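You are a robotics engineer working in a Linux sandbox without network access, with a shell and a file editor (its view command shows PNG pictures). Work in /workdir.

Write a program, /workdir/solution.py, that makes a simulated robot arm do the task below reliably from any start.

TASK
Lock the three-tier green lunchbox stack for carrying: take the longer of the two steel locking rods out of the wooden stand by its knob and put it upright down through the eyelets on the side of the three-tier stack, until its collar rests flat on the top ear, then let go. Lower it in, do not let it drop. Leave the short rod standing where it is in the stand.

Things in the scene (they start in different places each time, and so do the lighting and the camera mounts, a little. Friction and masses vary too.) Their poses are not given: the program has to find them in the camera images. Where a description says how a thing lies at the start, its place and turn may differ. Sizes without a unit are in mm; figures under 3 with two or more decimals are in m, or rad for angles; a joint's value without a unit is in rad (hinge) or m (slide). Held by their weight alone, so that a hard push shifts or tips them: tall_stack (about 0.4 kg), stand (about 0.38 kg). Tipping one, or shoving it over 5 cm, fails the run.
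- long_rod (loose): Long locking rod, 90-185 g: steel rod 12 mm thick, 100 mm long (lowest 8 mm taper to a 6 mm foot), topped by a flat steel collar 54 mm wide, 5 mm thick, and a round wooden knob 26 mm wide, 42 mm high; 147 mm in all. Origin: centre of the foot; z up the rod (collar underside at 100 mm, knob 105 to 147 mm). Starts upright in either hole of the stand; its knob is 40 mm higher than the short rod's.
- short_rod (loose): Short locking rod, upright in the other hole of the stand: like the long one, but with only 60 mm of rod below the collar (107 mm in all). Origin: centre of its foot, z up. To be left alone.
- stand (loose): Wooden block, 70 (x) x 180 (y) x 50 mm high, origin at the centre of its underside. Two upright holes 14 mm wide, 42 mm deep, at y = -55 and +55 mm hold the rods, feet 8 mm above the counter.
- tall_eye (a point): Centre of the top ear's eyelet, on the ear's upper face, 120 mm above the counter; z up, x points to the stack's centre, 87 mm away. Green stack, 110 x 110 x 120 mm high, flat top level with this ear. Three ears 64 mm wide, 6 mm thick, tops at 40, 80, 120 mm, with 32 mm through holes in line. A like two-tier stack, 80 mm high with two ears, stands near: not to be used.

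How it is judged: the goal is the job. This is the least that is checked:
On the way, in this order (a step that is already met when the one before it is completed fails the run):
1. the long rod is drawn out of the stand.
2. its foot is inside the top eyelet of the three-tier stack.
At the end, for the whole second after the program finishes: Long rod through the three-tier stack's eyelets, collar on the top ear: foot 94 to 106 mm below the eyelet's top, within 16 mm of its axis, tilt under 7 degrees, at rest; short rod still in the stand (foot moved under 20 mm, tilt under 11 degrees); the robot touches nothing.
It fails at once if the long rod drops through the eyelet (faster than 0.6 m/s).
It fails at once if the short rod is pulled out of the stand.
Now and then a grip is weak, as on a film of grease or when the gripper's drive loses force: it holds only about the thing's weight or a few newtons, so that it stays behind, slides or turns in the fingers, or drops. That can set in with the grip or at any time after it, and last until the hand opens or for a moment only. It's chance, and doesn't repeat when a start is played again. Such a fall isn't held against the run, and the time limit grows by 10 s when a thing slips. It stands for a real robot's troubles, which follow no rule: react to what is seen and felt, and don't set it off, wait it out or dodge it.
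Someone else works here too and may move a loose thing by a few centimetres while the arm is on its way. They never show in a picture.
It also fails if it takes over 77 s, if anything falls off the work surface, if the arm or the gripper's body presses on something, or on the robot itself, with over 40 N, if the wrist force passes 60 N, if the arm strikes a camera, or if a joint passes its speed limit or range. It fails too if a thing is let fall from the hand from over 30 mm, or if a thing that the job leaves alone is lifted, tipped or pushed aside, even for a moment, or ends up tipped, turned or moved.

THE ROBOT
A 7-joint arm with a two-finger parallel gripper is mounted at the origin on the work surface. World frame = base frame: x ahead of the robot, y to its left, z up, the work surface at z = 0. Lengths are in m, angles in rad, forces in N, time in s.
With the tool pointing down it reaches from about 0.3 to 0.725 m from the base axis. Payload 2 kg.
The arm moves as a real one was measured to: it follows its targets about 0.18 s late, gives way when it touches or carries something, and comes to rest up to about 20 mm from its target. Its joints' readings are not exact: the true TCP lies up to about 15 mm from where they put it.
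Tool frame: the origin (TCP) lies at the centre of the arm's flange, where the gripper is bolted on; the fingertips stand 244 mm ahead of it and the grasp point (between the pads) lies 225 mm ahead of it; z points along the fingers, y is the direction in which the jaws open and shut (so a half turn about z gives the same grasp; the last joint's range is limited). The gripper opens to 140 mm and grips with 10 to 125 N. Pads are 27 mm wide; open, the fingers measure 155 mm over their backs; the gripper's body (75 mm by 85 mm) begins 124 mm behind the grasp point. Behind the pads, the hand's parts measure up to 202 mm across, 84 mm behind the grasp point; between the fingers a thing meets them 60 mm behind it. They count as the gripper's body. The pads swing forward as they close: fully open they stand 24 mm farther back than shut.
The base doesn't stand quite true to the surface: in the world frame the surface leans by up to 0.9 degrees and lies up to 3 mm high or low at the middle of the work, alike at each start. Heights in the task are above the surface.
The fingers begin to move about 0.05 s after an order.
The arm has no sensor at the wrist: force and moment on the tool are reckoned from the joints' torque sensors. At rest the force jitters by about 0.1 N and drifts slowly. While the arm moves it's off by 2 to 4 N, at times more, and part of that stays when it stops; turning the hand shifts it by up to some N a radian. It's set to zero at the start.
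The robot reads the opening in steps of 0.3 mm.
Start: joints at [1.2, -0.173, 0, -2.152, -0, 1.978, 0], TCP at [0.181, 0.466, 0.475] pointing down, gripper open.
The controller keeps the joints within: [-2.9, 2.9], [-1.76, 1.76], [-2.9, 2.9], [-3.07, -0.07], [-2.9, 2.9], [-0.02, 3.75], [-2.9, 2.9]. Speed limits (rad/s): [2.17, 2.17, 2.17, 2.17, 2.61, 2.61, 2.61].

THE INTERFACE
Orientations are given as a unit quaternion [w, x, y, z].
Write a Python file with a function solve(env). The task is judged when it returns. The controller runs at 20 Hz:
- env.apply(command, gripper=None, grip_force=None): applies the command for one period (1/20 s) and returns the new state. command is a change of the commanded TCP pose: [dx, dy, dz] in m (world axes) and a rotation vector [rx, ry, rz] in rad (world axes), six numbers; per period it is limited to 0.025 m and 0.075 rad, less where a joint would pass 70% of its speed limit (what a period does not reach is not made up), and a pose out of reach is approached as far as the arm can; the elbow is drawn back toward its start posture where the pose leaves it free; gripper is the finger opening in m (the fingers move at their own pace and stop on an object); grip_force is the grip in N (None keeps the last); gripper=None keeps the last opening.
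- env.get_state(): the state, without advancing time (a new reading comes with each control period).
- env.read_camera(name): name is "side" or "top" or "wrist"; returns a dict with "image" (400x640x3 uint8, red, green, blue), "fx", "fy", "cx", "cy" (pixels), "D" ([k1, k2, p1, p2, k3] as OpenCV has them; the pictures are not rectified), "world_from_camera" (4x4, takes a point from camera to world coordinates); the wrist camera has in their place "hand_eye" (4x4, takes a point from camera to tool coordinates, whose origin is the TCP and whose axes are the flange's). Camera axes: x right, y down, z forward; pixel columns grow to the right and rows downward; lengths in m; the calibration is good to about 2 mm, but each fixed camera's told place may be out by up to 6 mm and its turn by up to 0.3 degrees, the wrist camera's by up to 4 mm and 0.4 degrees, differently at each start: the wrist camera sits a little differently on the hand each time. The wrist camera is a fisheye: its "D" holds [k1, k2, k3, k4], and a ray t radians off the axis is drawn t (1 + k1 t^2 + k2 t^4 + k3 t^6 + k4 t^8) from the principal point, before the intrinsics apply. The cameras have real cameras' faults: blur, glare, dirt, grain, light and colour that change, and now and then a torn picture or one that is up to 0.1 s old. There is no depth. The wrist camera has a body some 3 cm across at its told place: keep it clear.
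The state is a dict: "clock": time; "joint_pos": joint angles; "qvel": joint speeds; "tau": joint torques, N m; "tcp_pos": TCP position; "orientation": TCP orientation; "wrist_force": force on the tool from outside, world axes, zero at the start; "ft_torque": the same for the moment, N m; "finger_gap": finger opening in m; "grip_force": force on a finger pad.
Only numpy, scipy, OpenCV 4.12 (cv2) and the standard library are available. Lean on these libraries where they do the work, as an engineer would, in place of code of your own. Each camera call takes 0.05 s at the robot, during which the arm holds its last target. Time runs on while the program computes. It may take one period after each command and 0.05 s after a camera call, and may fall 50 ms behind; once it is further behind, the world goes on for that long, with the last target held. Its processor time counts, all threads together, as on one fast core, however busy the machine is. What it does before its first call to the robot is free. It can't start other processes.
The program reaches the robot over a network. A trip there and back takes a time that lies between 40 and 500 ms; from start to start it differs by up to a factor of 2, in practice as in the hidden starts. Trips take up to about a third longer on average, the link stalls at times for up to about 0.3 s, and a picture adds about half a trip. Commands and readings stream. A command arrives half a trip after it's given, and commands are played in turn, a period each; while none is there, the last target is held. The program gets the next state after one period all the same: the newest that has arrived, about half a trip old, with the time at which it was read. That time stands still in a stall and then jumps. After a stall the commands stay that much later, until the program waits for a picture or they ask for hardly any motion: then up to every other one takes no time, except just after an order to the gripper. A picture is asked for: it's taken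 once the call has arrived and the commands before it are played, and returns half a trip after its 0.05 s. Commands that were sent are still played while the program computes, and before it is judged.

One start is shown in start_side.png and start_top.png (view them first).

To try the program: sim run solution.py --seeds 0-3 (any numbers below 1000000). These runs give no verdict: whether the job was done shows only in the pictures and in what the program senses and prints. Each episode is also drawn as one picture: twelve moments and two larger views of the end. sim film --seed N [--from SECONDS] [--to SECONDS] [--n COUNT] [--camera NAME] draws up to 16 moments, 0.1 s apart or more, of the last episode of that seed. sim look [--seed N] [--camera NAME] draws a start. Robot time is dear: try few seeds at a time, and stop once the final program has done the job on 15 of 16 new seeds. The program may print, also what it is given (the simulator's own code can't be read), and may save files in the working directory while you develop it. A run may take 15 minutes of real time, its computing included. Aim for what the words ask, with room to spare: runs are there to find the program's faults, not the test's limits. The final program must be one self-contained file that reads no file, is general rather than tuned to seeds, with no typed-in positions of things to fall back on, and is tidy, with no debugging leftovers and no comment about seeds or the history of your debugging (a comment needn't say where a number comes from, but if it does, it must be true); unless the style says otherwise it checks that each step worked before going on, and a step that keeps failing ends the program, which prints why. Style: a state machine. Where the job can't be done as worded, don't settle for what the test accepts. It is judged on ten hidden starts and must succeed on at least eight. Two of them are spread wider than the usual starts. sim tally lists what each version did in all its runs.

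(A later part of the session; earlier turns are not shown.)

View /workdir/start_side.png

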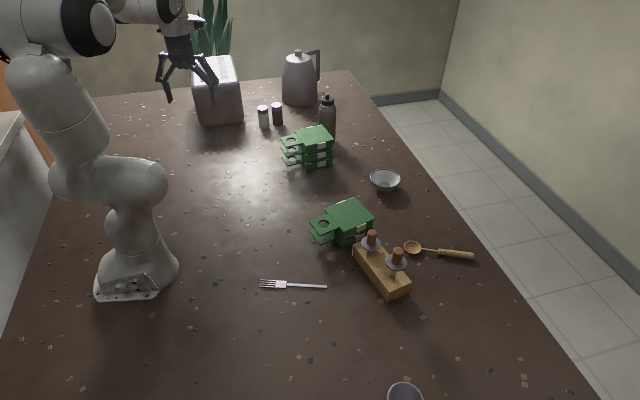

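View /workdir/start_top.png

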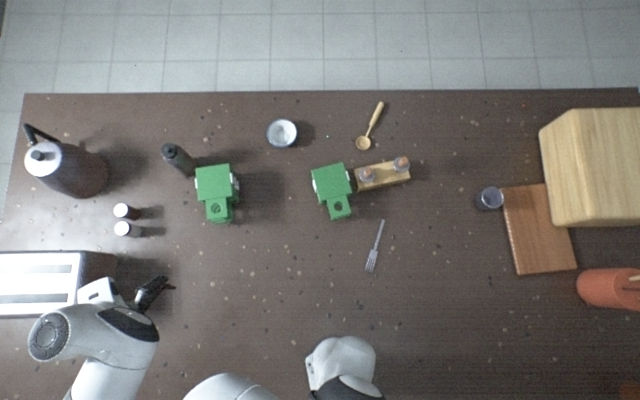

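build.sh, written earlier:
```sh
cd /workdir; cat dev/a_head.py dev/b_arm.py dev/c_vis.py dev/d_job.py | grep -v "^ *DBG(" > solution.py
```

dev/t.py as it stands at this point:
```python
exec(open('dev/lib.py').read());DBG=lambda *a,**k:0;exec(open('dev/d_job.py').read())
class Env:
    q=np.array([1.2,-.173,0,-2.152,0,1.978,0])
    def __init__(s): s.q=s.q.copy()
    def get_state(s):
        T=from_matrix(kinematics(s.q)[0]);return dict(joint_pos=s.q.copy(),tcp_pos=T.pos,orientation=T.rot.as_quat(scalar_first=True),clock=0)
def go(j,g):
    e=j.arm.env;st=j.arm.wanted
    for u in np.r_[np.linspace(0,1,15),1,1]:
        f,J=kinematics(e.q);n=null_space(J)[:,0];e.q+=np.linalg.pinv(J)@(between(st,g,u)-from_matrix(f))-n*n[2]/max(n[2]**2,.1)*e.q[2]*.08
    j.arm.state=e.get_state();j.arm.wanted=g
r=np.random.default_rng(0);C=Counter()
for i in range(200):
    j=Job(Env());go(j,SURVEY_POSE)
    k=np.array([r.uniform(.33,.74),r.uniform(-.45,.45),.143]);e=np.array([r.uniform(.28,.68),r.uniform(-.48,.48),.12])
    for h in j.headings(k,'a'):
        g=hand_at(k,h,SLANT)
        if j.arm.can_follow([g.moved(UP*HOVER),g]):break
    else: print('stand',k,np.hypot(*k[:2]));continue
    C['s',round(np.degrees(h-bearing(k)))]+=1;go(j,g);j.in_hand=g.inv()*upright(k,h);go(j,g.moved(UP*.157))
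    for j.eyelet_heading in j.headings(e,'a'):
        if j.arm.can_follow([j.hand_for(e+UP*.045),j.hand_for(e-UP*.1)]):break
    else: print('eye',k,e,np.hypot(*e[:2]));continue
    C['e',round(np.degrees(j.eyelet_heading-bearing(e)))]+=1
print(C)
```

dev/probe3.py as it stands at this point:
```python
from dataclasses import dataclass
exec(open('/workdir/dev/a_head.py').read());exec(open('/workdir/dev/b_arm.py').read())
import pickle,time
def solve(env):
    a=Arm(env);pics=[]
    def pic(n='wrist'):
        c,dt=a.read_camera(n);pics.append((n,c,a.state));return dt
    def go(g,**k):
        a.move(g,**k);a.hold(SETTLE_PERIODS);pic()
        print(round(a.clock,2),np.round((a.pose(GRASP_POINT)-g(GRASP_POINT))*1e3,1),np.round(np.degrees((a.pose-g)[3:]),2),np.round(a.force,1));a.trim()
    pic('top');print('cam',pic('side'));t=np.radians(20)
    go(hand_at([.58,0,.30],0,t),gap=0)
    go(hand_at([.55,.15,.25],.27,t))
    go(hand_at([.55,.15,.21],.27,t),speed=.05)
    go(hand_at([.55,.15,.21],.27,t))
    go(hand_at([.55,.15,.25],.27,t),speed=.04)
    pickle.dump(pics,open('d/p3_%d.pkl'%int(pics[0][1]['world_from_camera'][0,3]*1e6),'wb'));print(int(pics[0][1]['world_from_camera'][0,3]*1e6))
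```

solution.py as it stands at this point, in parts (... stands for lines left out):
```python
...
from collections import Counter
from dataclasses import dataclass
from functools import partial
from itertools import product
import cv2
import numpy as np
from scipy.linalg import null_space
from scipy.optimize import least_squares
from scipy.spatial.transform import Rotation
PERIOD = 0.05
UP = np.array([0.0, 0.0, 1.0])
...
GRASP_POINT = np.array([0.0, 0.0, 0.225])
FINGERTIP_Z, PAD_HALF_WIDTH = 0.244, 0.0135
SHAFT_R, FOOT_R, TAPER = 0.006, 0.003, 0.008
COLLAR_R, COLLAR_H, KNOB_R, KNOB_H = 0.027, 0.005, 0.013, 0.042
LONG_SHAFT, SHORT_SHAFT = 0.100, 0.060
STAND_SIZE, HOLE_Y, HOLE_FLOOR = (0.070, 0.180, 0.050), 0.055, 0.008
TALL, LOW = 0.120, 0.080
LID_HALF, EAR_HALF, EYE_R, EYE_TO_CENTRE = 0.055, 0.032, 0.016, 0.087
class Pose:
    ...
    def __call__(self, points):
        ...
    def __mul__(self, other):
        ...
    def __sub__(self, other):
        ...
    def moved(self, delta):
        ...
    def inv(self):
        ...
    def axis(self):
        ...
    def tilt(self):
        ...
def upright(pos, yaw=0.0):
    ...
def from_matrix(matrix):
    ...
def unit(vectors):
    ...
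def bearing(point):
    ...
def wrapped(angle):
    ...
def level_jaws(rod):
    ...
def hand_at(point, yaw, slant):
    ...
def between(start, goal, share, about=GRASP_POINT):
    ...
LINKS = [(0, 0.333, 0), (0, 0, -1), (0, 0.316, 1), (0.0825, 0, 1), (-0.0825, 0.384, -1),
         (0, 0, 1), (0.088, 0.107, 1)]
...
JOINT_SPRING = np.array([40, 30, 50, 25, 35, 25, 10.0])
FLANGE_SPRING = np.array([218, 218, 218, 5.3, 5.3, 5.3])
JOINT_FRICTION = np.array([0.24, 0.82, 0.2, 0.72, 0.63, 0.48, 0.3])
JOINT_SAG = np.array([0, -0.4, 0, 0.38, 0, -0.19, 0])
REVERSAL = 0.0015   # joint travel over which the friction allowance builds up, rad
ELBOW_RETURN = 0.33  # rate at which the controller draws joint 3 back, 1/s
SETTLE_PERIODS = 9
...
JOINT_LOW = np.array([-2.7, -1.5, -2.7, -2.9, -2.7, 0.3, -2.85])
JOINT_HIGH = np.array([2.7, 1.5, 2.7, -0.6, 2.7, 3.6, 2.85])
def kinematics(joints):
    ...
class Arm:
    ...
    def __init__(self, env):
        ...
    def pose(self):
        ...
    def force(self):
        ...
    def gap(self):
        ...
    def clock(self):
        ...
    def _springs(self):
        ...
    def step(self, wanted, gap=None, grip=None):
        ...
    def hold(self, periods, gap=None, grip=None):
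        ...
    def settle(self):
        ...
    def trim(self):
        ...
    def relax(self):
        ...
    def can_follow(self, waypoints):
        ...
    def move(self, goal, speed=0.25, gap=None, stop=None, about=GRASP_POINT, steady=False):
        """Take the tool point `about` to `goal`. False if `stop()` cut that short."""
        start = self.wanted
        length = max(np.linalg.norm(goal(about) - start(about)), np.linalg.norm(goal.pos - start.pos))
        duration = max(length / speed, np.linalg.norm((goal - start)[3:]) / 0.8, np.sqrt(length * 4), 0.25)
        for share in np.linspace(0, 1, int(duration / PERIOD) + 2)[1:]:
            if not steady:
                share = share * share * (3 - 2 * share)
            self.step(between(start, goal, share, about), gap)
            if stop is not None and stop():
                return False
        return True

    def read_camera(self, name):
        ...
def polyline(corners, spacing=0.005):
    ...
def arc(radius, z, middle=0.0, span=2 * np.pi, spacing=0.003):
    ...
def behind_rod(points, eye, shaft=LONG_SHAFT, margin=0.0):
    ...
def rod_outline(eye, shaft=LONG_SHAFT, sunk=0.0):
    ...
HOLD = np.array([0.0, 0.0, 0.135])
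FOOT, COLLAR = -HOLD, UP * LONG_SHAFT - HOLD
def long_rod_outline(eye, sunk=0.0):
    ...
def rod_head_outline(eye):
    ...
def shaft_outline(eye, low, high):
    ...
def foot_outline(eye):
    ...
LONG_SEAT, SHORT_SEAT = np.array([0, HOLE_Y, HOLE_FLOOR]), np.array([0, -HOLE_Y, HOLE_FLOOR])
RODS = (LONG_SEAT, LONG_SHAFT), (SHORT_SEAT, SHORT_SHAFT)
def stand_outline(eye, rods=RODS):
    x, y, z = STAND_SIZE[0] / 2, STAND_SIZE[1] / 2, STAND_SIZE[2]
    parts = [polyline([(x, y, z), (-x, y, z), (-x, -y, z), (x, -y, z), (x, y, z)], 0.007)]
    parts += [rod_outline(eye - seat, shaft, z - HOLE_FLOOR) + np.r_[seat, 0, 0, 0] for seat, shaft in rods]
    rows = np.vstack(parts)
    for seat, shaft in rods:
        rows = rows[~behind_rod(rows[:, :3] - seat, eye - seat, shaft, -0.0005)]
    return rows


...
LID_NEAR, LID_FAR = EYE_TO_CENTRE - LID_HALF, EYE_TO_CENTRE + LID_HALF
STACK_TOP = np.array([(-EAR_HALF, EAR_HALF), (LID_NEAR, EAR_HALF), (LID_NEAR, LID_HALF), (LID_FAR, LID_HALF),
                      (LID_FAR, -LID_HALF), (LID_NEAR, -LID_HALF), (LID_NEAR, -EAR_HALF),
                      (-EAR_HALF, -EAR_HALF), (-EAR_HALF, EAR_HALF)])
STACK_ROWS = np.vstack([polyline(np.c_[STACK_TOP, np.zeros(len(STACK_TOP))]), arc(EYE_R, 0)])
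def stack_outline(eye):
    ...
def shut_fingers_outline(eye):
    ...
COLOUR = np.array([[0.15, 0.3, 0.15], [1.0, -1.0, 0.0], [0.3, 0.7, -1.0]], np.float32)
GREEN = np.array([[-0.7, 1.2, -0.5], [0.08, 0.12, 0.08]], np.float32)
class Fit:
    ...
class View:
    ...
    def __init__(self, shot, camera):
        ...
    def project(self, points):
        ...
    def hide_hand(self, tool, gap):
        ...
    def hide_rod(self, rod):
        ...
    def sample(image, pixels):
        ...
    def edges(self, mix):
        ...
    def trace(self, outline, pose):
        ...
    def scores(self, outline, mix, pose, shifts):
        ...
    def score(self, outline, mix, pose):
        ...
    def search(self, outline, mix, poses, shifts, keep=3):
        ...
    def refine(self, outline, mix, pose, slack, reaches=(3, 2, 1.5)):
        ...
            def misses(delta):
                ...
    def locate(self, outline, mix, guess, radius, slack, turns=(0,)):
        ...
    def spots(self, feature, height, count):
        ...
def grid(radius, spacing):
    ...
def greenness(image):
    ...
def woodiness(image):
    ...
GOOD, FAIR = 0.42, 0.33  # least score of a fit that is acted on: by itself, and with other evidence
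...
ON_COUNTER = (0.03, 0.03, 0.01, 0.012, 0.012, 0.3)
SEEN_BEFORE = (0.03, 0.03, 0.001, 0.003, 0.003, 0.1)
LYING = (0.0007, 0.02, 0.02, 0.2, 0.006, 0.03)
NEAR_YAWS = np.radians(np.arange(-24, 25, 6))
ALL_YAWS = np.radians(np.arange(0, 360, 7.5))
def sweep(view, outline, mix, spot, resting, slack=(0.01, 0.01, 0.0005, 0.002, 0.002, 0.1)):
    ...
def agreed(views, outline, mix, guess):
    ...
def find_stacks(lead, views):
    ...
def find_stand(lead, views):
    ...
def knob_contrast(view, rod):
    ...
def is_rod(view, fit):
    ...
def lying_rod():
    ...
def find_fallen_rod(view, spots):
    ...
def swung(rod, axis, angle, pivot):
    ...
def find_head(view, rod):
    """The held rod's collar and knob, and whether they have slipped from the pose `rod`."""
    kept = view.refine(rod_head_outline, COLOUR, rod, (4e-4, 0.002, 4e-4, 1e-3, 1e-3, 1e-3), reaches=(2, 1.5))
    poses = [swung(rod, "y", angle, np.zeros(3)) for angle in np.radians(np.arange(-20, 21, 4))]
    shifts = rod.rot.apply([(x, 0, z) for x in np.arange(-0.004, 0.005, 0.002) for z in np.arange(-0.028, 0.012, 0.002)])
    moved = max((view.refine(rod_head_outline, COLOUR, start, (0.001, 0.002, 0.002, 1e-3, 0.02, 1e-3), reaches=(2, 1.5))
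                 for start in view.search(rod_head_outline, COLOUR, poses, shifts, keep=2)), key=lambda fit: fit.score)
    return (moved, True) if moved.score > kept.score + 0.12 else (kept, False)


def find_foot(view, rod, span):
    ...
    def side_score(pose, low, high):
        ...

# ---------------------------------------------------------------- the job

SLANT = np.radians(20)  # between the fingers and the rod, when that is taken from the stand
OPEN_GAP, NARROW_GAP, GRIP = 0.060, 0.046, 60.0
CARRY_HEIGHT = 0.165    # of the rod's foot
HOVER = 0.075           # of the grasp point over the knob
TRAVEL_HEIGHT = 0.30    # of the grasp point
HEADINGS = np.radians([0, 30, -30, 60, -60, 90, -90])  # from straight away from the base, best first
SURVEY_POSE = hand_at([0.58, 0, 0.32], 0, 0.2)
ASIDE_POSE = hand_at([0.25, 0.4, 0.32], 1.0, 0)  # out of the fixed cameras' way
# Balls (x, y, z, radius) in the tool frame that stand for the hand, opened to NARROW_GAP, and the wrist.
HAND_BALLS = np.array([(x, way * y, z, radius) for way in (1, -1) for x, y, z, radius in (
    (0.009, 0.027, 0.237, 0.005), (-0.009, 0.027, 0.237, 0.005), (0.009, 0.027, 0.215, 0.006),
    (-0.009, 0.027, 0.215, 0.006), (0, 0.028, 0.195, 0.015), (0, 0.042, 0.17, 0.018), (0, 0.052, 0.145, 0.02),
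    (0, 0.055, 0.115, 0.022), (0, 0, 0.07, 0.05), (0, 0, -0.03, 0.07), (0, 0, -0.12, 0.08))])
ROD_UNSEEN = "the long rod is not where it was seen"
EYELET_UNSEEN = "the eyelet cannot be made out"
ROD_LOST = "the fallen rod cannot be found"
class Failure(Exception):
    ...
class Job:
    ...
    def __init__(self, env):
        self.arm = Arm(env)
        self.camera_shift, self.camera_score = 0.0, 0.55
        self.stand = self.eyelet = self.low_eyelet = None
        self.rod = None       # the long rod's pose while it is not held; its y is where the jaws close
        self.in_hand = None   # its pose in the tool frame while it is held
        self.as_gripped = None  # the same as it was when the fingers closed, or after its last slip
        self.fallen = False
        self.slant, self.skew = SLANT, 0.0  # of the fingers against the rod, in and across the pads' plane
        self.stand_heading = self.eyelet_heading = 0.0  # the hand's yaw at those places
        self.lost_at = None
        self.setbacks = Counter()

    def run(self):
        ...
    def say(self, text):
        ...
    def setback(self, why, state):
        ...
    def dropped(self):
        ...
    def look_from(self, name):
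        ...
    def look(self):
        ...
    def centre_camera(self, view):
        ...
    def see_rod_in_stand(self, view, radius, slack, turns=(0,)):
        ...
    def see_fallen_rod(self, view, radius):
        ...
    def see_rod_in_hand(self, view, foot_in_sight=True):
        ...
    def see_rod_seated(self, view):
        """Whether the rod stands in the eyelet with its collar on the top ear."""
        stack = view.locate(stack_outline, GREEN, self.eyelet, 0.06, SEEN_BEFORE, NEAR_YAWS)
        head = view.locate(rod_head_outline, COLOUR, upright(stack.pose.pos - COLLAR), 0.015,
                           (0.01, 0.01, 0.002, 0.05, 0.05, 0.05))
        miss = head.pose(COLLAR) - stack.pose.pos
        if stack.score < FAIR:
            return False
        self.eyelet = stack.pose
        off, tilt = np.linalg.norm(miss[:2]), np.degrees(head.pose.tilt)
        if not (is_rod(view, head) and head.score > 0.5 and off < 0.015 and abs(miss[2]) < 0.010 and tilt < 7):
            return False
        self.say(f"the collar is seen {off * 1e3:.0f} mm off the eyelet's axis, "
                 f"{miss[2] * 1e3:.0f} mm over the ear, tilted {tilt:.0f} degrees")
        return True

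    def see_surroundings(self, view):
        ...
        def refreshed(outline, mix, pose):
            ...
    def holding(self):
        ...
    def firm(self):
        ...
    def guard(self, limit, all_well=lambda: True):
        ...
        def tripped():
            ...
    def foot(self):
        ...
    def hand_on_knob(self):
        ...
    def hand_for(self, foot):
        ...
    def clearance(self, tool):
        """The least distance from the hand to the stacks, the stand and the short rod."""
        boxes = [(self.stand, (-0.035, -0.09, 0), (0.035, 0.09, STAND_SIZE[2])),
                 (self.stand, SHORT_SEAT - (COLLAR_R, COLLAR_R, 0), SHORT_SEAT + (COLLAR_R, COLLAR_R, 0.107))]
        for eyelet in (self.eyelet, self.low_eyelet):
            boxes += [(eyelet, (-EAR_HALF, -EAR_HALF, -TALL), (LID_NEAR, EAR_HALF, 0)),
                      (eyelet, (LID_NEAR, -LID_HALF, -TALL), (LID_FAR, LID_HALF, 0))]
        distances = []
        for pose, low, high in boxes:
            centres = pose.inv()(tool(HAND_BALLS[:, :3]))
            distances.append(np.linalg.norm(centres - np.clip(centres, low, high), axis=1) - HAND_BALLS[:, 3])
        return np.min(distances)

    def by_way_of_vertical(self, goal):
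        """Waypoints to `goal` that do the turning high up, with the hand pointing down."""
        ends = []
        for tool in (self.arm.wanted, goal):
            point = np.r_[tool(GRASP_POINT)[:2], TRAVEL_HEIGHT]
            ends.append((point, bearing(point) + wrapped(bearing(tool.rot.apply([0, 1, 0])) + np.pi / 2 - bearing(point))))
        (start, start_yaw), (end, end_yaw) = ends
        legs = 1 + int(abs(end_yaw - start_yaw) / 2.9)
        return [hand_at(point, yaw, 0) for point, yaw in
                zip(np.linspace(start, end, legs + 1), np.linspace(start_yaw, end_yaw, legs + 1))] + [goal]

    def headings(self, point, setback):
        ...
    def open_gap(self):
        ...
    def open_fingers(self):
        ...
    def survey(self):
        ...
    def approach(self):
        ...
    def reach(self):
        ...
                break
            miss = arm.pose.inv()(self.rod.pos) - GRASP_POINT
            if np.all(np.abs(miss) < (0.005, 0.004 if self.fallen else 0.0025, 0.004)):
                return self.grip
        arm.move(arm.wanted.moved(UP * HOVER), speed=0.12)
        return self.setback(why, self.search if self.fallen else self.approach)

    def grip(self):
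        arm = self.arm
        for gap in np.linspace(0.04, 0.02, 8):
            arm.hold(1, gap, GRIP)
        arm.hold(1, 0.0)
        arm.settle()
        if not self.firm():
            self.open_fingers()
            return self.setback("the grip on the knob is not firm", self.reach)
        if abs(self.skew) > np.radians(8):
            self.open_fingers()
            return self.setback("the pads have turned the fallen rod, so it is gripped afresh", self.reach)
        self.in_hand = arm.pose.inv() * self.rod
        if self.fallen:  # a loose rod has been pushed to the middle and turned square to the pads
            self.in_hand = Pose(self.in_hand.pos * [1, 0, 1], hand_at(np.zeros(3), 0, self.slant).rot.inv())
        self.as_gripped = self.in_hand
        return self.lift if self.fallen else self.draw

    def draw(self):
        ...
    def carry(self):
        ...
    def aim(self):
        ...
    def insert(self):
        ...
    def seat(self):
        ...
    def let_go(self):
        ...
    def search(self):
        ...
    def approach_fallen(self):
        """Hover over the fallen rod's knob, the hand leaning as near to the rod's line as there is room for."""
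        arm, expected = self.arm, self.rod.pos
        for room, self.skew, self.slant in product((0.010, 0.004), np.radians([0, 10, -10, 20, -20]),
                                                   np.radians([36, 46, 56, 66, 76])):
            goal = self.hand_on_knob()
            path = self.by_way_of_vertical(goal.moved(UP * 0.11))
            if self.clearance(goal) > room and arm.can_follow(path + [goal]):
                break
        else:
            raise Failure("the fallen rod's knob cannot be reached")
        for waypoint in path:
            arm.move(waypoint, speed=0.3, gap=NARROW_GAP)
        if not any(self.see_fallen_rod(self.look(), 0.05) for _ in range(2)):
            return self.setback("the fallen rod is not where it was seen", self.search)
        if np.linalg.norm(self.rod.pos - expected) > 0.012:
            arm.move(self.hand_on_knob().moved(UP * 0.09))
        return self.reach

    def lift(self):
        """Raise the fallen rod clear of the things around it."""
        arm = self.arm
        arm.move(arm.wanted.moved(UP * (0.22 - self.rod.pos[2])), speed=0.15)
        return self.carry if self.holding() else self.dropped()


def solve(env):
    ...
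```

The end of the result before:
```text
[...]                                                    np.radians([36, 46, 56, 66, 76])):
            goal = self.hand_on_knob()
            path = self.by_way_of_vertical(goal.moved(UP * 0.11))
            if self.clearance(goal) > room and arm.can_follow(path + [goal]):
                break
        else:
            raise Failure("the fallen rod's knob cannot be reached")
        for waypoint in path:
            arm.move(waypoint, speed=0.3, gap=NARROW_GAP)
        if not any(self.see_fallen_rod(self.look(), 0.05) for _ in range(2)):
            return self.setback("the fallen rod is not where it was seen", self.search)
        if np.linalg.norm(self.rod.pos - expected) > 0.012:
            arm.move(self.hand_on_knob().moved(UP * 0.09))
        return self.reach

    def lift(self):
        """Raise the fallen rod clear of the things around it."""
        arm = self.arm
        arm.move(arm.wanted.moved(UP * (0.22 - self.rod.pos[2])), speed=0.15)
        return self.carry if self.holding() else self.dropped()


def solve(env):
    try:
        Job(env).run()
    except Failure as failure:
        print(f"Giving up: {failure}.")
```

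```bash
cd /workdir; grep -A4 "seed 43: ran" d/all.log | tail -1; grep -B60 "log 278124" d/all.log | grep "stacks\| stand \["|tail -2; cat > dev/t.py <<'E'
exec(open('dev/lib.py').read());DBG=lambda *a,**k:0;exec(open('dev/d_job.py').read())
D=pickle.load(open('d/r_278124.pkl','rb'));s=D['steps'][-1][2]
class Env:
    def get_state(_): return s
j=Job(Env());vs=[mk(p) for p in D['pics'][:3]];j.stand=find_stand(vs[0],vs);j.eyelet,j.low_eyelet=find_stacks(vs[0],vs)
j.slant=np.radians(56);j.in_hand=Pose(GRASP_POINT,hand_at(np.zeros(3),0,j.slant).rot.inv());print(s['joint_pos'],j.eyelet.pos)
j.arm.wanted=j.arm.pose.moved(UP*.03)
for j.eyelet_heading in j.headings(j.eyelet.pos,'a'):
    path=j.by_way_of_vertical(j.hand_for(np.r_[j.eyelet.pos[:2],.185]))+[j.hand_for(j.eyelet.pos-UP*.1)]
    print(round(j.eyelet_heading,2),[j.arm.can_follow(path[:i+1]) for i in range(len(path))],j.clearance(path[-1]))
q=s['joint_pos'].copy()
for u in np.linspace(0,1,6):
    for _ in range(3):
        f,J=kinematics(q);q+=np.linalg.pinv(J)@(between(j.arm.wanted,path[0],u)-from_matrix(f))
    print(q)
E
python3 dev/t.py
```

```text
             stand [ 0.5217 -0.269   0.    ] 0.724 0.326
             stand [ 0.5217 -0.269   0.    ] 0.724 0.326
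             stacks [ 0.4806 -0.0157  0.12  ] 0.826 0.528 0.782 0.352
[-0.4855  0.9644  0.0536 -0.6788  0.1039  1.2763  0.3745] [ 0.4806 -0.0157  0.12  ]
-0.03 [True, True, False, False] 0.015824666527604715
0.49 [True, True, True, False] 0.015823017347326624
-0.56 [True, True, False, False] 0.015820204687443846
1.01 [True, True, True, True] 0.015819166562349957
-1.08 [True, True, True, True] 0.01581792416082663
1.54 [True, True, True, True] 0.015817775255697542
-1.6 [True, True, True, True] 0.015818436013018484
[-0.4779  1.2206  0.1012 -0.1352  0.0644  0.9906  0.4123]
[-0.4607  1.2067  0.0885 -0.0831  0.0495  0.9989  0.4136]
[-0.4374  1.2681  0.0728  0.1066  0.0324  0.9445  0.4182]
[-0.4179  1.3022  0.0545  0.2437  0.0161  0.9146  0.4197]
[-0.4009  1.3236  0.0341  0.3549  0.0003  0.8971  0.4196]
[-0.3858  1.3377  0.012   0.4497 -0.0151  0.888   0.4184]
```

```bash
cd /workdir; python3 - <<'E'
def sub(s,a,b):
    assert a in s,a
    return s.replace(a,b)
s=open('dev/d_job.py').read()
s=sub(s,"arm.move(arm.wanted.moved(UP * (0.22 - self.rod.pos[2])), speed=0.15)","arm.move(arm.wanted.moved(UP * FALLEN_HOVER), speed=0.12)")
s=sub(s,'"""Raise the fallen rod clear of the things around it."""','"""Raise the fallen rod along the way the hand came down."""')
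s=sub(s,"goal.moved(UP * 0.11)","goal.moved(UP * FALLEN_HOVER)")
s=sub(s,"TRAVEL_HEIGHT = 0.30 ","FALLEN_HOVER = 0.11     # the same for a fallen rod\nTRAVEL_HEIGHT = 0.30 ")
s=sub(s,"""            ends.append((point, bearing(point) + wrapped(bearing(tool.rot.apply([0, 1, 0])) + np.pi / 2 - bearing(point))))
""","""            yaw = bearing(tool.rot.apply([0, 1, 0])) + np.pi / 2
            ends.append((point, bearing(point) + wrapped(yaw - bearing(point))))
""")
s=sub(s,"""        self.rod = None       # the long rod's pose while it is not held; its y is where the jaws close
        self.in_hand = None   # its""","""        self.rod = None         # the long rod's pose while it is not held; the jaws close along its y
        self.in_hand = None     # its""")
s=sub(s,"    def grip(self):\n",'    def grip(self):\n        """Close gently on the knob and feel whether the grip is firm."""\n')
s=sub(s,"""        boxes = [(self.stand, (-0.035, -0.09, 0), (0.035, 0.09, STAND_SIZE[2])),
                 (self.stand, SHORT_SEAT - (COLLAR_R, COLLAR_R, 0), SHORT_SEAT + (COLLAR_R, COLLAR_R, 0.107))]
""","""        x, y, z = STAND_SIZE
        collar, top = np.array([COLLAR_R, COLLAR_R, 0]), UP * (SHORT_SHAFT + COLLAR_H + KNOB_H)
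        boxes = [(self.stand, (-x / 2, -y / 2, 0), (x / 2, y / 2, z)),
                 (self.stand, SHORT_SEAT - collar, SHORT_SEAT + collar + top)]
""")
s=sub(s,"""f"{miss[2] * 1e3:.0f} mm over the ear""","""f"{miss[2] * 1e3:+.0f} mm over the ear""")
open('dev/d_job.py','w').write(s)
s=open('dev/c_vis.py').read()
s=sub(s,"""    shifts = rod.rot.apply([(x, 0, z) for x in np.arange(-0.004, 0.005, 0.002) for z in np.arange(-0.028, 0.012, 0.002)])
""","""    shifts = rod.rot.apply(list(product(np.arange(-0.004, 0.005, 0.002), [0], np.arange(-0.028, 0.012, 0.002))))
""")
open('dev/c_vis.py','w').write(s)
s=open('dev/b_arm.py').read()
s=sub(s,"[3:]) / 0.8,","[3:]) / 0.7,")
open('dev/b_arm.py','w').write(s)
E
bash dev/build.sh; awk 'length>120' solution.py; sed -n '1,/^# -* the job/p' solution.py; bash dev/godrop.sh 43 | grep -v "drawn\|fallen \[\|in_stand\| stand \[\|stacks"
```

```text
"""Lock the three-tier lunchbox stack with the long rod.

Things are found by fitting their known outlines to camera pictures. Every contact is aimed with
the wrist camera from close by, so the arm's and the fixed cameras' errors drop out. The hand is
kept slanted, which lets that camera see the rod's foot past the collar. `Job` is the state machine.
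"""
from collections import Counter
from dataclasses import dataclass
from functools import partial
from itertools import product

import cv2
import numpy as np
from scipy.linalg import null_space
from scipy.optimize import least_squares
from scipy.spatial.transform import Rotation

PERIOD = 0.05
UP = np.array([0.0, 0.0, 1.0])

# Sizes of the hand and the things, in m.
GRASP_POINT = np.array([0.0, 0.0, 0.225])
FINGERTIP_Z, PAD_HALF_WIDTH = 0.244, 0.0135
SHAFT_R, FOOT_R, TAPER = 0.006, 0.003, 0.008
COLLAR_R, COLLAR_H, KNOB_R, KNOB_H = 0.027, 0.005, 0.013, 0.042
LONG_SHAFT, SHORT_SHAFT = 0.100, 0.060
STAND_SIZE, HOLE_Y, HOLE_FLOOR = (0.070, 0.180, 0.050), 0.055, 0.008
TALL, LOW = 0.120, 0.080
LID_HALF, EAR_HALF, EYE_R, EYE_TO_CENTRE = 0.055, 0.032, 0.016, 0.087


# ---------------------------------------------------------------- geometry

@dataclass
class Pose:
    pos: np.ndarray
    rot: Rotation

    def __call__(self, points):
        return self.rot.apply(points) + self.pos

    def __mul__(self, other):
        return Pose(self(other.pos), self.rot * other.rot)

    def __sub__(self, other):
        """The shift and the rotation vector that lead from `other` to this pose."""
        return np.r_[self.pos - other.pos, (self.rot * other.rot.inv()).as_rotvec()]

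    def moved(self, delta):
        turn = Rotation.from_rotvec(delta[3:]) if len(delta) == 6 else Rotation.identity()
        return Pose(self.pos + delta[:3], turn * self.rot)

    def inv(self):
        return Pose(-self.rot.inv().apply(self.pos), self.rot.inv())

    @property
    def axis(self):
        return self.rot.apply(UP)

    @property
    def tilt(self):
        return np.arccos(np.clip(self.axis[2], -1, 1))


def upright(pos, yaw=0.0):
    return Pose(np.array(pos, float), Rotation.from_euler("z", yaw))


def from_matrix(matrix):
    matrix = np.array(matrix)
    return Pose(matrix[:3, 3], Rotation.from_matrix(matrix[:3, :3]))


def unit(vectors):
    return vectors / np.maximum(np.linalg.norm(vectors, axis=-1, keepdims=True), 1e-12)


def bearing(point):
    return np.arctan2(point[1], point[0])


def wrapped(angle):
    return (angle + np.pi) % (2 * np.pi) - np.pi


def level_jaws(rod):
    """The same leaning rod, spun about its axis so that its y is level."""
    return Pose(rod.pos, Rotation.from_euler("ZY", [bearing(rod.axis), rod.tilt]))


def hand_at(point, yaw, slant):
    """The tool pose with its grasp point at `point`, the fingers slanting toward `yaw`."""
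    rot = Rotation.from_euler("ZYX", [yaw, -slant, np.pi])
    return Pose(np.asarray(point) - rot.apply(GRASP_POINT), rot)


def between(start, goal, share, about=GRASP_POINT):
    """The tool pose `share` of the way to `goal`, its point `about` going round the base's axis."""
    first, last = (np.array([np.hypot(*point[:2]), bearing(point), point[2]])
                   for point in (start(about), goal(about)))
    radius, angle, height = first + (last - first) * share
    rot = Rotation.from_rotvec((goal - start)[3:] * share) * start.rot
    return Pose([radius * np.cos(angle), radius * np.sin(angle), height] - rot.apply(about), rot)


# ---------------------------------------------------------------- arm

# Modified Denavit-Hartenberg rows (a, d, alpha in quarter turns) up to the flange.
LINKS = [(0, 0.333, 0), (0, 0, -1), (0, 0.316, 1), (0.0825, 0, 1), (-0.0825, 0.384, -1),
         (0, 0, 1), (0.088, 0.107, 1)]
# The arm acts like springs at the joints and at the flange that pull against dry friction.
JOINT_SPRING = np.array([40, 30, 50, 25, 35, 25, 10.0])
FLANGE_SPRING = np.array([218, 218, 218, 5.3, 5.3, 5.3])
JOINT_FRICTION = np.array([0.24, 0.82, 0.2, 0.72, 0.63, 0.48, 0.3])
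JOINT_SAG = np.array([0, -0.4, 0, 0.38, 0, -0.19, 0])
REVERSAL = 0.0015   # joint travel over which the friction allowance builds up, rad
ELBOW_RETURN = 0.33  # rate at which the controller draws joint 3 back, 1/s
SETTLE_PERIODS = 9
# The joints' ranges, less a margin that also keeps the hand away from the arm's own base.
JOINT_LOW = np.array([-2.7, -1.5, -2.7, -2.9, -2.7, 0.3, -2.85])
JOINT_HIGH = np.array([2.7, 1.5, 2.7, -0.6, 2.7, 3.6, 2.85])


def kinematics(joints):
    """The flange's frame and Jacobian."""
    frame, origins, axes = np.eye(4), [], []
    for (a, d, sa), angle in zip(LINKS, joints):
        ca, c, s = 1 - abs(sa), np.cos(angle), np.sin(angle)
        frame = frame @ [[c, -s, 0, a], [s * ca, c * ca, -sa, -d * sa],
                         [s * sa, c * sa, ca, d * ca], [0, 0, 0, 1]]
        origins.append(frame[:3, 3])
        axes.append(frame[:3, 2])
    return frame, np.vstack([np.cross(axes, frame[:3, 3] - np.array(origins)).T, np.transpose(axes)])


class Arm:
    """Moves whose commands lead the wanted pose by what friction and sag will take."""

    def __init__(self, env):
        self.env = env
        self.state = env.get_state()
        self.sent = self.wanted = self.pose
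        self.friction = -JOINT_SAG
        self.sag = JOINT_SAG.copy()
        self.trip = 0.5

    @property
    def pose(self):
        return Pose(np.array(self.state["tcp_pos"]),
                    Rotation.from_quat(self.state["orientation"], scalar_first=True))

    @property
    def force(self):
        return np.array(self.state["wrist_force"])

    @property
    def gap(self):
        return self.state["finger_gap"]

    @property
    def clock(self):
        return self.state["clock"]

    def _springs(self):
        _, jac = kinematics(self.state["joint_pos"])
        return jac, np.diag(JOINT_SPRING) + jac.T @ (FLANGE_SPRING[:, None] * jac)

    def step(self, wanted, gap=None, grip=None):
        jac, stiffness = self._springs()
        travel = np.linalg.pinv(jac) @ (wanted - self.wanted)
        elbow = null_space(jac)[:, 0]
        travel -= (elbow * elbow[2] / max(elbow[2] ** 2, 0.1)
                   * self.state["joint_pos"][2] * ELBOW_RETURN * PERIOD)
        change = JOINT_FRICTION * np.clip(travel / REVERSAL, -0.6, 0.6)
        self.friction = np.clip(self.friction + change, -JOINT_FRICTION, JOINT_FRICTION)
        target = wanted.moved(jac @ np.linalg.solve(stiffness, self.friction + self.sag))
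        command = target - self.sent
        command /= max(1, np.linalg.norm(command[:3]) / 0.024, np.linalg.norm(command[3:]) / 0.07)
        self.state = self.env.apply(command, gap, grip)
        self.sent, self.wanted = self.sent.moved(command), wanted

    def hold(self, periods, gap=None, grip=None):
        for _ in range(periods):
            self.step(self.wanted, gap, grip)

    def settle(self):
        """Wait until the readings show the arm after its last command."""
        until = self.clock + self.trip + SETTLE_PERIODS * PERIOD
        while self.clock < until:
            self.hold(1)

    def trim(self):
        """At rest and free of contact: take the remaining error into the allowance for sag."""
        jac, stiffness = self._springs()
        self.wanted = self.pose
        self.sag = stiffness @ np.linalg.pinv(jac) @ (self.sent - self.wanted) - self.friction

    def relax(self):
        """At rest against something: stop pressing on it."""
        self.wanted = self.pose

    def can_follow(self, waypoints):
        """Whether the joints stay in range on the way through `waypoints`."""
        joints, start = np.array(self.state["joint_pos"]), self.wanted
        for goal in waypoints:
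            for share in np.r_[np.linspace(0, 1, 13)[1:], 1, 1]:
                frame, jac = kinematics(joints)
                remaining = between(start, goal, share) - from_matrix(frame)
                joints += np.linalg.pinv(jac) @ remaining
                if np.any(joints < JOINT_LOW) or np.any(joints > JOINT_HIGH):
                    return False
            if np.linalg.norm(remaining) > 0.005:
                return False
            start = goal
        return True

    def move(self, goal, speed=0.25, gap=None, stop=None, about=GRASP_POINT, steady=False):
        """Take the tool point `about` to `goal`. False if `stop()` cut that short."""
        start = self.wanted
        length = max(np.linalg.norm(goal(about) - start(about)), np.linalg.norm(goal.pos - start.pos))
        duration = max(length / speed, np.linalg.norm((goal - start)[3:]) / 0.7, np.sqrt(length * 4), 0.25)
        for share in np.linspace(0, 1, int(duration / PERIOD) + 2)[1:]:
            if not steady:
                share = share * share * (3 - 2 * share)
            self.step(between(start, goal, share, about), gap)
            if stop is not None and stop():
                return False
        return True

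    def read_camera(self, name):
        before = self.clock
        shot = self.env.read_camera(name)
        self.state = self.env.get_state()
        if name == "wrist":  # a picture that follows commands takes one and a half trips, or longer
            self.trip = min(self.trip, (self.clock - before) / 1.5)
        return shot


# ---------------------------------------------------------------- outlines
# An outline is an array of rows (point, tangent) in the thing's frame, as seen from the point `eye`.

def polyline(corners, spacing=0.005):
    rows = []
    for a, b in zip(np.array(corners[:-1], float), np.array(corners[1:], float)):
        count = max(1, round(np.linalg.norm(b - a) / spacing))
        rows += [np.r_[a + (b - a) * (i + 0.5) / count, unit(b - a)] for i in range(count)]
    return np.array(rows)


def arc(radius, z, middle=0.0, span=2 * np.pi, spacing=0.003):
    count = max(3, round(radius * span / spacing))
    angle = middle + span * ((np.arange(count) + 0.5) / count - 0.5)
    c, s, zero = np.cos(angle), np.sin(angle), np.zeros(count)
    return np.c_[radius * c, radius * s, zero + z, -s, c, zero]


def behind_rod(points, eye, shaft=LONG_SHAFT, margin=0.0):
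    """Which points, given in a rod's frame, that rod hides from `eye`."""
    ray = eye - points
    rise = np.where(np.abs(ray[:, 2]) < 1e-9, 1e-9, ray[:, 2])
    nearest = -np.sum(points[:, :2] * ray[:, :2], 1) / np.sum(ray[:, :2] ** 2, 1)
    hidden = np.zeros(len(points), bool)
    neck = shaft + COLLAR_H
    for radius, low, high in ((SHAFT_R, TAPER, shaft), (COLLAR_R, shaft, neck),
                              (KNOB_R, neck, neck + KNOB_H)):
        ends = np.sort([(low - margin - points[:, 2]) / rise,
                        (high + margin - points[:, 2]) / rise], axis=0)
        along = np.clip(nearest, np.maximum(ends[0], 0), ends[1])
        miss = np.linalg.norm(points[:, :2] + along[:, None] * ray[:, :2], axis=1)
        hidden |= (ends[1] > 0.002) & (miss < radius + margin)
    return hidden


def rod_outline(eye, shaft=LONG_SHAFT, sunk=0.0):
    """The rod's silhouette and the knob's seat, without the lowest `sunk` of the shaft."""
    near, neck = bearing(eye), shaft + COLLAR_H
    top, side = neck + KNOB_H, np.array([-np.sin(near), np.cos(near), 0])
    seen_face, other_face = (neck, shaft) if eye[2] > neck else (shaft, neck)
    parts = [arc(COLLAR_R, seen_face), arc(COLLAR_R, other_face, near, np.pi, 0.008),
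             arc(KNOB_R, neck, near, np.pi), arc(KNOB_R, top, near + np.pi * (eye[2] > top), np.pi)]
    for way in (side, -side):
        parts.append(polyline([way * KNOB_R + UP * neck, way * KNOB_R + UP * top], 0.004))
        parts.append(polyline([way * SHAFT_R + UP * max(sunk, TAPER), way * SHAFT_R + UP * shaft], 0.004))
        if not sunk:
            parts.append(polyline([way * FOOT_R, way * SHAFT_R + UP * TAPER], 0.004))
    if not sunk:
        parts.append(arc(FOOT_R, 0, near, 1.5))
    rows = np.vstack(parts)
    return rows[~behind_rod(rows[:, :3], eye, shaft, -0.0005)]


# A pose of the long rod is that of the point in its knob where the grasp point goes.
HOLD = np.array([0.0, 0.0, 0.135])
FOOT, COLLAR = -HOLD, UP * LONG_SHAFT - HOLD


def long_rod_outline(eye, sunk=0.0):
    return rod_outline(eye + HOLD, sunk=sunk) - np.r_[HOLD, 0, 0, 0]


def rod_head_outline(eye):
    return long_rod_outline(eye, sunk=LONG_SHAFT - 0.002)


def shaft_outline(eye, low, high):
    """The two sides of the shaft between two heights over the foot, or of its prolongation."""
    side = unit(np.cross(UP, eye)) * SHAFT_R
    return np.vstack([polyline([way * side + FOOT + UP * low, way * side + FOOT + UP * high], 0.002)
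                      for way in (1, -1)])


def foot_outline(eye):
    side = unit(np.cross(UP, eye))
    tapers = [polyline([way * side * FOOT_R, way * side * SHAFT_R + UP * TAPER], 0.002) for way in (1, -1)]
    return np.vstack(tapers + [arc(FOOT_R, 0, bearing(eye), 2.0, 0.001)]) + np.r_[FOOT, 0, 0, 0]


# The stand's frame is turned so that the long rod's hole lies at +y.
LONG_SEAT, SHORT_SEAT = np.array([0, HOLE_Y, HOLE_FLOOR]), np.array([0, -HOLE_Y, HOLE_FLOOR])
RODS = (LONG_SEAT, LONG_SHAFT), (SHORT_SEAT, SHORT_SHAFT)


def stand_outline(eye, rods=RODS):
    x, y, z = STAND_SIZE[0] / 2, STAND_SIZE[1] / 2, STAND_SIZE[2]
    parts = [polyline([(x, y, z), (-x, y, z), (-x, -y, z), (x, -y, z), (x, y, z)], 0.007)]
    parts += [rod_outline(eye - seat, shaft, z - HOLE_FLOOR) + np.r_[seat, 0, 0, 0] for seat, shaft in rods]
    rows = np.vstack(parts)
    for seat, shaft in rods:
        rows = rows[~behind_rod(rows[:, :3] - seat, eye - seat, shaft, -0.0005)]
    return rows


# A stack's frame is that of its top eyelet.
LID_NEAR, LID_FAR = EYE_TO_CENTRE - LID_HALF, EYE_TO_CENTRE + LID_HALF
STACK_TOP = np.array([(-EAR_HALF, EAR_HALF), (LID_NEAR, EAR_HALF), (LID_NEAR, LID_HALF), (LID_FAR, LID_HALF),
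                      (LID_FAR, -LID_HALF), (LID_NEAR, -LID_HALF), (LID_NEAR, -EAR_HALF),
                      (-EAR_HALF, -EAR_HALF), (-EAR_HALF, EAR_HALF)])
STACK_ROWS = np.vstack([polyline(np.c_[STACK_TOP, np.zeros(len(STACK_TOP))]), arc(EYE_R, 0)])


def stack_outline(eye):
    return STACK_ROWS


def shut_fingers_outline(eye):
    """The end of the shut fingers, in the tool frame."""
    x, y, z = -PAD_HALF_WIDTH, 0.0075, FINGERTIP_Z
    return polyline([(x, y, z - 0.035), (x, y, z), (x, -y, z), (x, -y, z - 0.035)], 0.002)


# ---------------------------------------------------------------- pictures

# Mixes of red, green and blue in which the things' edges show best.
COLOUR = np.array([[0.15, 0.3, 0.15], [1.0, -1.0, 0.0], [0.3, 0.7, -1.0]], np.float32)
GREEN = np.array([[-0.7, 1.2, -0.5], [0.08, 0.12, 0.08]], np.float32)


@dataclass
class Fit:
    pose: Pose
    score: float  # how well the outline lies on edges: about 0 by chance, 1 at best


class View:
    """One picture and where it was taken from."""

    def __init__(self, shot, camera):
        self.camera = camera
        self.fisheye = "hand_eye" in shot
        self.matrix = np.array([[shot["fx"], 0, shot["cx"]], [0, shot["fy"], shot["cy"]], [0, 0, 1]])
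< truncated lines 371-398 >
...self.clear, [np.round(self.project(tool(rim))).astype(np.int32)], 0)

    def hide_rod(self, rod):
        """Leave the part of the picture that the long rod fills out of later fits."""
        neck = LONG_SHAFT + COLLAR_H
        for radius, heights in ((SHAFT_R, (0, LONG_SHAFT)), (COLLAR_R, (LONG_SHAFT, neck)),
                                (KNOB_R, (neck, neck + KNOB_H))):
            rims = np.vstack([arc(radius + 0.002, z)[:, :3] for z in heights]) - HOLD
            cv2.fillConvexPoly(self.clear, cv2.convexHull(np.round(self.project(rod(rims))).astype(np.int32)), 0)

    @staticmethod
    def sample(image, pixels):
        return cv2.remap(image, pixels.astype(np.float32), None, cv2.INTER_LINEAR)

    def edges(self, mix):
        """The mixed picture, and per pixel its edge's strength times cos and sin of twice its angle."""
        key = mix.tobytes()
        if key not in self._edges:
            mixed = self.image @ mix.T
            dx, dy = (cv2.Sobel(mixed, cv2.CV_32F, *order, scale=1 / 8).reshape(mixed.shape)
                      for order in ((1, 0), (0, 1)))
            xx, yy, xy = (np.einsum("ijk,ijk->ij", a, b) for a, b in ((dx, dx), (dy, dy), (dx, dy)))
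            floor = 4 * np.median((xx + yy)[::4, ::4]) + 4
            field = np.dstack([xx - yy, 2 * xy]) / (xx + yy + floor)[..., None]
            self._edges[key] = mixed, field.astype(np.float32), np.sqrt(floor)
        return self._edges[key]

    def trace(self, outline, pose):
        """The outline's points in the thing's frame, their pixels and their normals in the picture."""
        rows = outline(pose.inv()(self.camera.pos))
        pixels = self.project(pose(rows[:, :3]))
        along = unit(self.project(pose(rows[:, :3] + 0.001 * rows[:, 3:])) - pixels)
        return rows[:, :3], pixels, along[:, ::-1] * [1, -1]

    def scores(self, outline, mix, pose, shifts):
        """The outline's score at `pose`, moved by each of `shifts`."""
        points, _, normals = self.trace(outline, pose)
        thin = 1 if len(shifts) == 1 else 2
        (nx, ny), points = normals[::thin].T, pose(points[::thin])
        pixels = self.project(points[None] + shifts[:, None])
        field = self.sample(self.edges(mix)[1], pixels) * self.sample(self.clear, pixels)[..., None]
        return (field[..., 0] @ (nx * nx - ny * ny) + field[..., 1] @ (2 * nx * ny)) / len(points)

    def score(self, outline, mix, pose):
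        """The score of those parts of the outline that are in sight."""
        in_sight = self.sample(self.clear, self.trace(outline, pose)[1][None]).mean()
        return self.scores(outline, mix, pose, np.zeros((1, 3)))[0] / max(in_sight, 0.6)

    def search(self, outline, mix, poses, shifts, keep=3):
        """The best few of all `poses` moved by all `shifts`."""
        table = np.array([self.scores(outline, mix, pose, shifts) for pose in poses])
        best = np.argsort(-table.max(axis=1))[:keep]
        return [poses[i].moved(shifts[table[i].argmax()]) for i in best]

    def refine(self, outline, mix, pose, slack, reaches=(3, 2, 1.5)):
        """Pull the outline onto the nearest edges. `slack` says how far (one sigma, as a shift and
        a rotation vector in the thing's own axes) the pose is expected to lie from where it starts."""
        mixed, _, noise = self.edges(mix)
        start, slack = pose, np.array(slack)
        for reach in reaches:
            points, pixels, normals = self.trace(outline, pose)
            steps = np.arange(-reach - 1, reach + 1.01, 0.25)
            lines = pixels[:, None] + steps[None, :, None] * normals[:, None]
            profile = self.sample(mixed, lines).reshape(len(points), len(steps), -1)
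            slope = np.linalg.norm(profile[:, 4:] - profile[:, :-4], axis=2)
            steps, inner = steps[2:-2], slope[:, 1:-1]
            peaks = inner * (inner >= slope[:, 2:]) * (inner >= slope[:, :-2])
            best = np.argmax(peaks * np.exp(-0.5 * (steps[1:-1] / reach) ** 2), axis=1)
            strength = peaks[np.arange(len(points)), best]
            weight = strength / np.hypot(strength, 2 * noise) * self.sample(self.clear, lines).min(axis=1)
            found = pixels + steps[1:-1][best, None] * normals

            def misses(delta):
                miss = np.sum((self.project(pose.moved(delta)(points)) - found) * normals, axis=1)
                tempered = np.sign(miss) * np.sqrt(np.log1p((miss / (0.35 * reach)) ** 2))
                drift = (pose.moved(delta) - start).reshape(2, 3) @ start.rot.as_matrix()
                return np.r_[weight * tempered, drift.ravel() / slack]

            pose = pose.moved(least_squares(misses, np.zeros(6), method="lm", max_nfev=35).x)
        return Fit(pose, self.score(outline, mix, pose))

    def locate(self, outline, mix, guess, radius, slack, turns=(0,)):
        """Search around `guess`, sideways and in turn about the vertical, and refine the best matches."""
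        poses = [guess.moved([0, 0, 0, 0, 0, turn]) for turn in turns]
        starts = self.search(outline, mix, poses, grid(radius, 0.004 if radius > 0.02 else 0.002), keep=2)
        return max((self.refine(outline, mix, start, slack) for start in starts), key=lambda fit: fit.score)

    def spots(self, feature, height, count):
        """The middles of the strongest hand-sized patches of `feature` within reach, at `height`."""
        cell = 0.005
        x, y = np.meshgrid(np.arange(0.15, 0.95, cell), np.arange(-0.7, 0.7, cell), indexing="ij")
        plan = self.sample(feature(self.image) * self.clear, self.project(np.dstack([x, y, 0 * x + height])))
        patch = cv2.GaussianBlur(plan, (0, 0), 0.035 / cell) - cv2.GaussianBlur(plan, (0, 0), 0.08 / cell)
        patch[(np.hypot(x, y) > 0.82) | (x < 0.25) | (np.abs(y) > 0.55)] = -np.inf
        points = []
        for _ in range(count):
            at = np.unravel_index(patch.argmax(), patch.shape)
            points.append(np.array([x[at], y[at], height]))
            patch[np.hypot(x - x[at], y - y[at]) < 0.1] = -np.inf
        return points


def grid(radius, spacing):
    steps = np.arange(-round(radius / spacing), round(radius / spacing) + 1) * spacing
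    shifts = np.array([(x, y, 0) for x in steps for y in steps])
    return shifts[np.linalg.norm(shifts, axis=1) <= radius + spacing / 2]


def greenness(image):
    red, green, blue = cv2.split(image)
    return np.clip((green - np.maximum(red, blue)) / 25, 0, 1)


def woodiness(image):
    red, green, blue = cv2.split(image)
    return np.clip(np.minimum(red - blue, 1.6 * (green - blue)) / 60, 0, 1)


# ---------------------------------------------------------------- finding the things

GOOD, FAIR = 0.42, 0.33  # least score of a fit that is acted on: by itself, and with other evidence
# How freely a fit may shift and turn a thing (see `View.refine`).
ON_COUNTER = (0.03, 0.03, 0.01, 0.012, 0.012, 0.3)
SEEN_BEFORE = (0.03, 0.03, 0.001, 0.003, 0.003, 0.1)
LYING = (0.0007, 0.02, 0.02, 0.2, 0.006, 0.03)
NEAR_YAWS = np.radians(np.arange(-24, 25, 6))
ALL_YAWS = np.radians(np.arange(0, 360, 7.5))


def sweep(view, outline, mix, spot, resting, slack=(0.01, 0.01, 0.0005, 0.002, 0.002, 0.1)):
    """The best fit, at any yaw, of a thing that has the pose `resting` relative to a point near `spot`."""
    turned = [upright(spot, yaw) * resting for yaw in ALL_YAWS]
    return max((view.refine(outline, mix, start, slack, reaches=(3, 2))
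                for start in view.search(outline, mix, turned, grid(0.075, 0.005), keep=3)),
               key=lambda fit: fit.score)


def agreed(views, outline, mix, guess):
    """The mean score of `guess` over the views, each of which may be off by its calibration."""
    shifts = grid(0.021, 0.003)
    return Fit(guess, np.mean([view.scores(outline, mix, guess, shifts).max() for view in views]))


def find_stacks(lead, views):
    """The eyelets of the three-tier and the two-tier stack, or None. Each green patch in the view
    `lead` is tried at both heights; only the true height makes the views agree."""
    fits = []
    for spot in lead.spots(greenness, (TALL + LOW) / 2, 2):
        eyelet = sweep(lead, stack_outline, GREEN, spot, upright([-0.065, 0, 0])).pose
        ray = (eyelet.pos - lead.camera.pos) / (eyelet.pos - lead.camera.pos)[2]
        fits.append([agreed(views, stack_outline, GREEN, eyelet.moved(ray * (height - eyelet.pos[2])))
                     for height in (TALL, LOW)])
    (tall, not_low), (not_tall, low) = sorted(fits, key=lambda pair: pair[1].score - pair[0].score)
    margin = tall.score - not_low.score + max(low.score - not_tall.score, 0)
    if tall.score > max(GOOD, not_low.score) and margin > 0.12:
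        return tall.pose, low.pose
    return None


def find_stand(lead, views):
    """The stand's pose, or None. It has to fit clearly better than with its rods swapped."""
    for spot in lead.spots(woodiness, STAND_SIZE[2], 4):
        stand = sweep(lead, stand_outline, COLOUR, spot, upright(-UP * STAND_SIZE[2])).pose
        best, swapped = sorted((agreed(views, stand_outline, COLOUR, stand * upright([0, 0, 0], turn))
                                for turn in (0, np.pi)), key=lambda fit: -fit.score)
        if best.score > max(GOOD, swapped.score + 0.1):
            return best.pose
    return None


def knob_contrast(view, rod):
    """How much redder the picture is where the rod's knob should be than where its steel should be.
    Nothing if green shows in place of the steel."""
    knob = polyline([-UP * 0.018, UP * 0.008], 0.002)
    if rod.tilt < 0.5:
        steel = arc(COLLAR_R - 0.004, COLLAR[2] + COLLAR_H / 2, bearing(rod.inv()(view.camera.pos)), 4.0)
    else:
        steel = polyline([FOOT + UP * 0.01, FOOT + UP * 0.07])
    knob, steel = (view.sample(view.image, view.project(rod(rows[:, :3]))[None])[0] for rows in (knob, steel))
    knob, steel = (np.median(rgb / (rgb.sum(axis=1, keepdims=True) + 1), axis=0) for rgb in (knob, steel))
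    if steel[1] - max(steel[0], steel[2]) > 0.06:
        return 0.0
    return (knob[0] - knob[2]) - (steel[0] - steel[2])


def is_rod(view, fit):
    return fit.score > GOOD and knob_contrast(view, fit.pose) > 0.04


def lying_rod():
    """A rod on its collar and the top of its taper, relative to the surface under its middle."""
    rise = np.arctan2(COLLAR_R - SHAFT_R, LONG_SHAFT - TAPER)
    foot = np.array([-0.08, 0, SHAFT_R * np.cos(rise) - TAPER * np.sin(rise)])
    return Pose(foot, Rotation.from_euler("y", np.pi / 2 - rise)) * upright(HOLD)


def find_fallen_rod(view, spots):
    """The best fit of a rod that lies near one of `spots`, which are tried in turn; or None."""
    best = None
    for spot in spots:
        if not view.sample(view.clear, view.project(spot[None])[None]).any():
            continue
        fit = sweep(view, long_rod_outline, COLOUR, spot, lying_rod(), LYING)
        if is_rod(view, fit) and (best is None or fit.score > best.score):
            best = fit
            if fit.score + knob_contrast(view, fit.pose) > 0.6:
                break
    return best


def swung(rod, axis, angle, pivot):
    """The rod turned by `angle` about one of its own axes through its point `pivot`."""
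    return rod * Pose(pivot, Rotation.from_euler(axis, angle)) * upright(-pivot)


def find_head(view, rod):
    """The held rod's collar and knob, and whether they have slipped from the pose `rod`."""
    kept = view.refine(rod_head_outline, COLOUR, rod, (4e-4, 0.002, 4e-4, 1e-3, 1e-3, 1e-3), reaches=(2, 1.5))
    poses = [swung(rod, "y", angle, np.zeros(3)) for angle in np.radians(np.arange(-20, 21, 4))]
    shifts = rod.rot.apply(list(product(np.arange(-0.004, 0.005, 0.002), [0], np.arange(-0.028, 0.012, 0.002))))
    moved = max((view.refine(rod_head_outline, COLOUR, start, (0.001, 0.002, 0.002, 1e-3, 0.02, 1e-3), reaches=(2, 1.5))
                 for start in view.search(rod_head_outline, COLOUR, poses, shifts, keep=2)), key=lambda fit: fit.score)
    return (moved, True) if moved.score > kept.score + 0.12 else (kept, False)


def find_foot(view, rod, span):
    """Swing the held rod about its collar, by up to `span`, until its shaft ends where the seen one does."""
    def side_score(pose, low, high):
        return view.score(lambda eye: shaft_outline(eye, low, high), COLOUR, pose)

    rod = max((swung(rod, "x", angle, COLLAR) for angle in np.radians(np.arange(-3, 3.1, 0.25))),
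              key=lambda pose: side_score(pose, 0.012, 0.05))
    fits = []
    for angle in np.arange(-span, span, np.radians(0.5)):
        pose = swung(rod, "y", angle, COLLAR)
        end = view.score(foot_outline, COLOUR, pose) + side_score(pose, 0.008, 0.03) - side_score(pose, -0.025, -0.005)
        fits.append(Fit(pose, end / 2 - 0.2 * (angle / span) ** 2))
    return max(fits, key=lambda fit: fit.score)


# ---------------------------------------------------------------- the job
seed 43: ran (49.7 s, 3.61 s of it while the program computed)
  peaks (forces smoothed over 0.04 s; joint_speed as a share of its limit): {'wrist_N': 2.92, 'joint_speed': 0.62}
  printed:
      0.0 s  survey
      4.0 s  approach
      7.3 s  reach
             miss [-3.5 -3.7 -2.7]
             miss [-1.9  0.9  0.8]
     11.8 s  grip
             grip 0.023 58.721
     13.2 s  draw
     15.2 s  carry
       TEST DROP 0.42
     16.5 s  the rod has left the fingers
     16.5 s  search
             seated? 0.885 0.335 0.0 [ 1.5 -6.4  1.6] 4.403
             found 0.632 [ 0.6197 -0.2608  0.0336] 77.188
     18.6 s  approach_fallen
             option 0.0 66.0 0.031
             lying 0.677 0.144 [ 0.6206 -0.2576  0.0334] 77.483
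     22.4 s  reach
             lying 0.683 0.149 [ 0.621  -0.2553  0.0339] 77.691
             miss [-0.9 -0.1  4.3]
             lying 0.649 0.156 [ 0.6212 -0.2552  0.0342] 77.736
             miss [-1.1  1.3  1.6]
     27.5 s  grip
             grip 0.023 58.996
     28.9 s  lift
     29.9 s  carry
             heading 60.0 0.019
     34.9 s  aim
     35.9 s  the rod has shifted in the fingers
             inhand 0.428 0.643 [  0.7  -0.7 235.7] [-125.1   -1.3  284.6] 58.981
             aim 0.842 [ 0.4752 -0.023   0.1188] [-3.8  0.4 62. ] 3.081
     37.9 s  the rod has shifted in the fingers
             inhand 0.512 0.98 [  0.4  -2.6 234.8] [-124.7   -0.3  285.4] 58.987
             aim 0.876 [ 0.4733 -0.0248  0.1194] [ 2.8  0.7 15.8] 1.309
     37.9 s  insert
     41.0 s  seat
     42.0 s  the rod has shifted in the fingers
             inhand 0.534 0 [  0.4  -2.2 239.2] [-117.3    0.1  305.2] 59.018
             seat [  11.2   17.1 -103.3] -0.332 2.356
             seat [  12.3   17.2 -103.3] 1.551 4.588
     45.5 s  let_go
             seated? 0.472 0.687 0.262 [ 3.  -4.8 -3. ] 1.535
     48.1 s  the collar is seen 6 mm off the eyelet's axis, -3 mm over the ear, tilted 2 degrees
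     48.1 s  done: the long rod rests in the three-tier stack's eyelets
    log 278124
1 run
```

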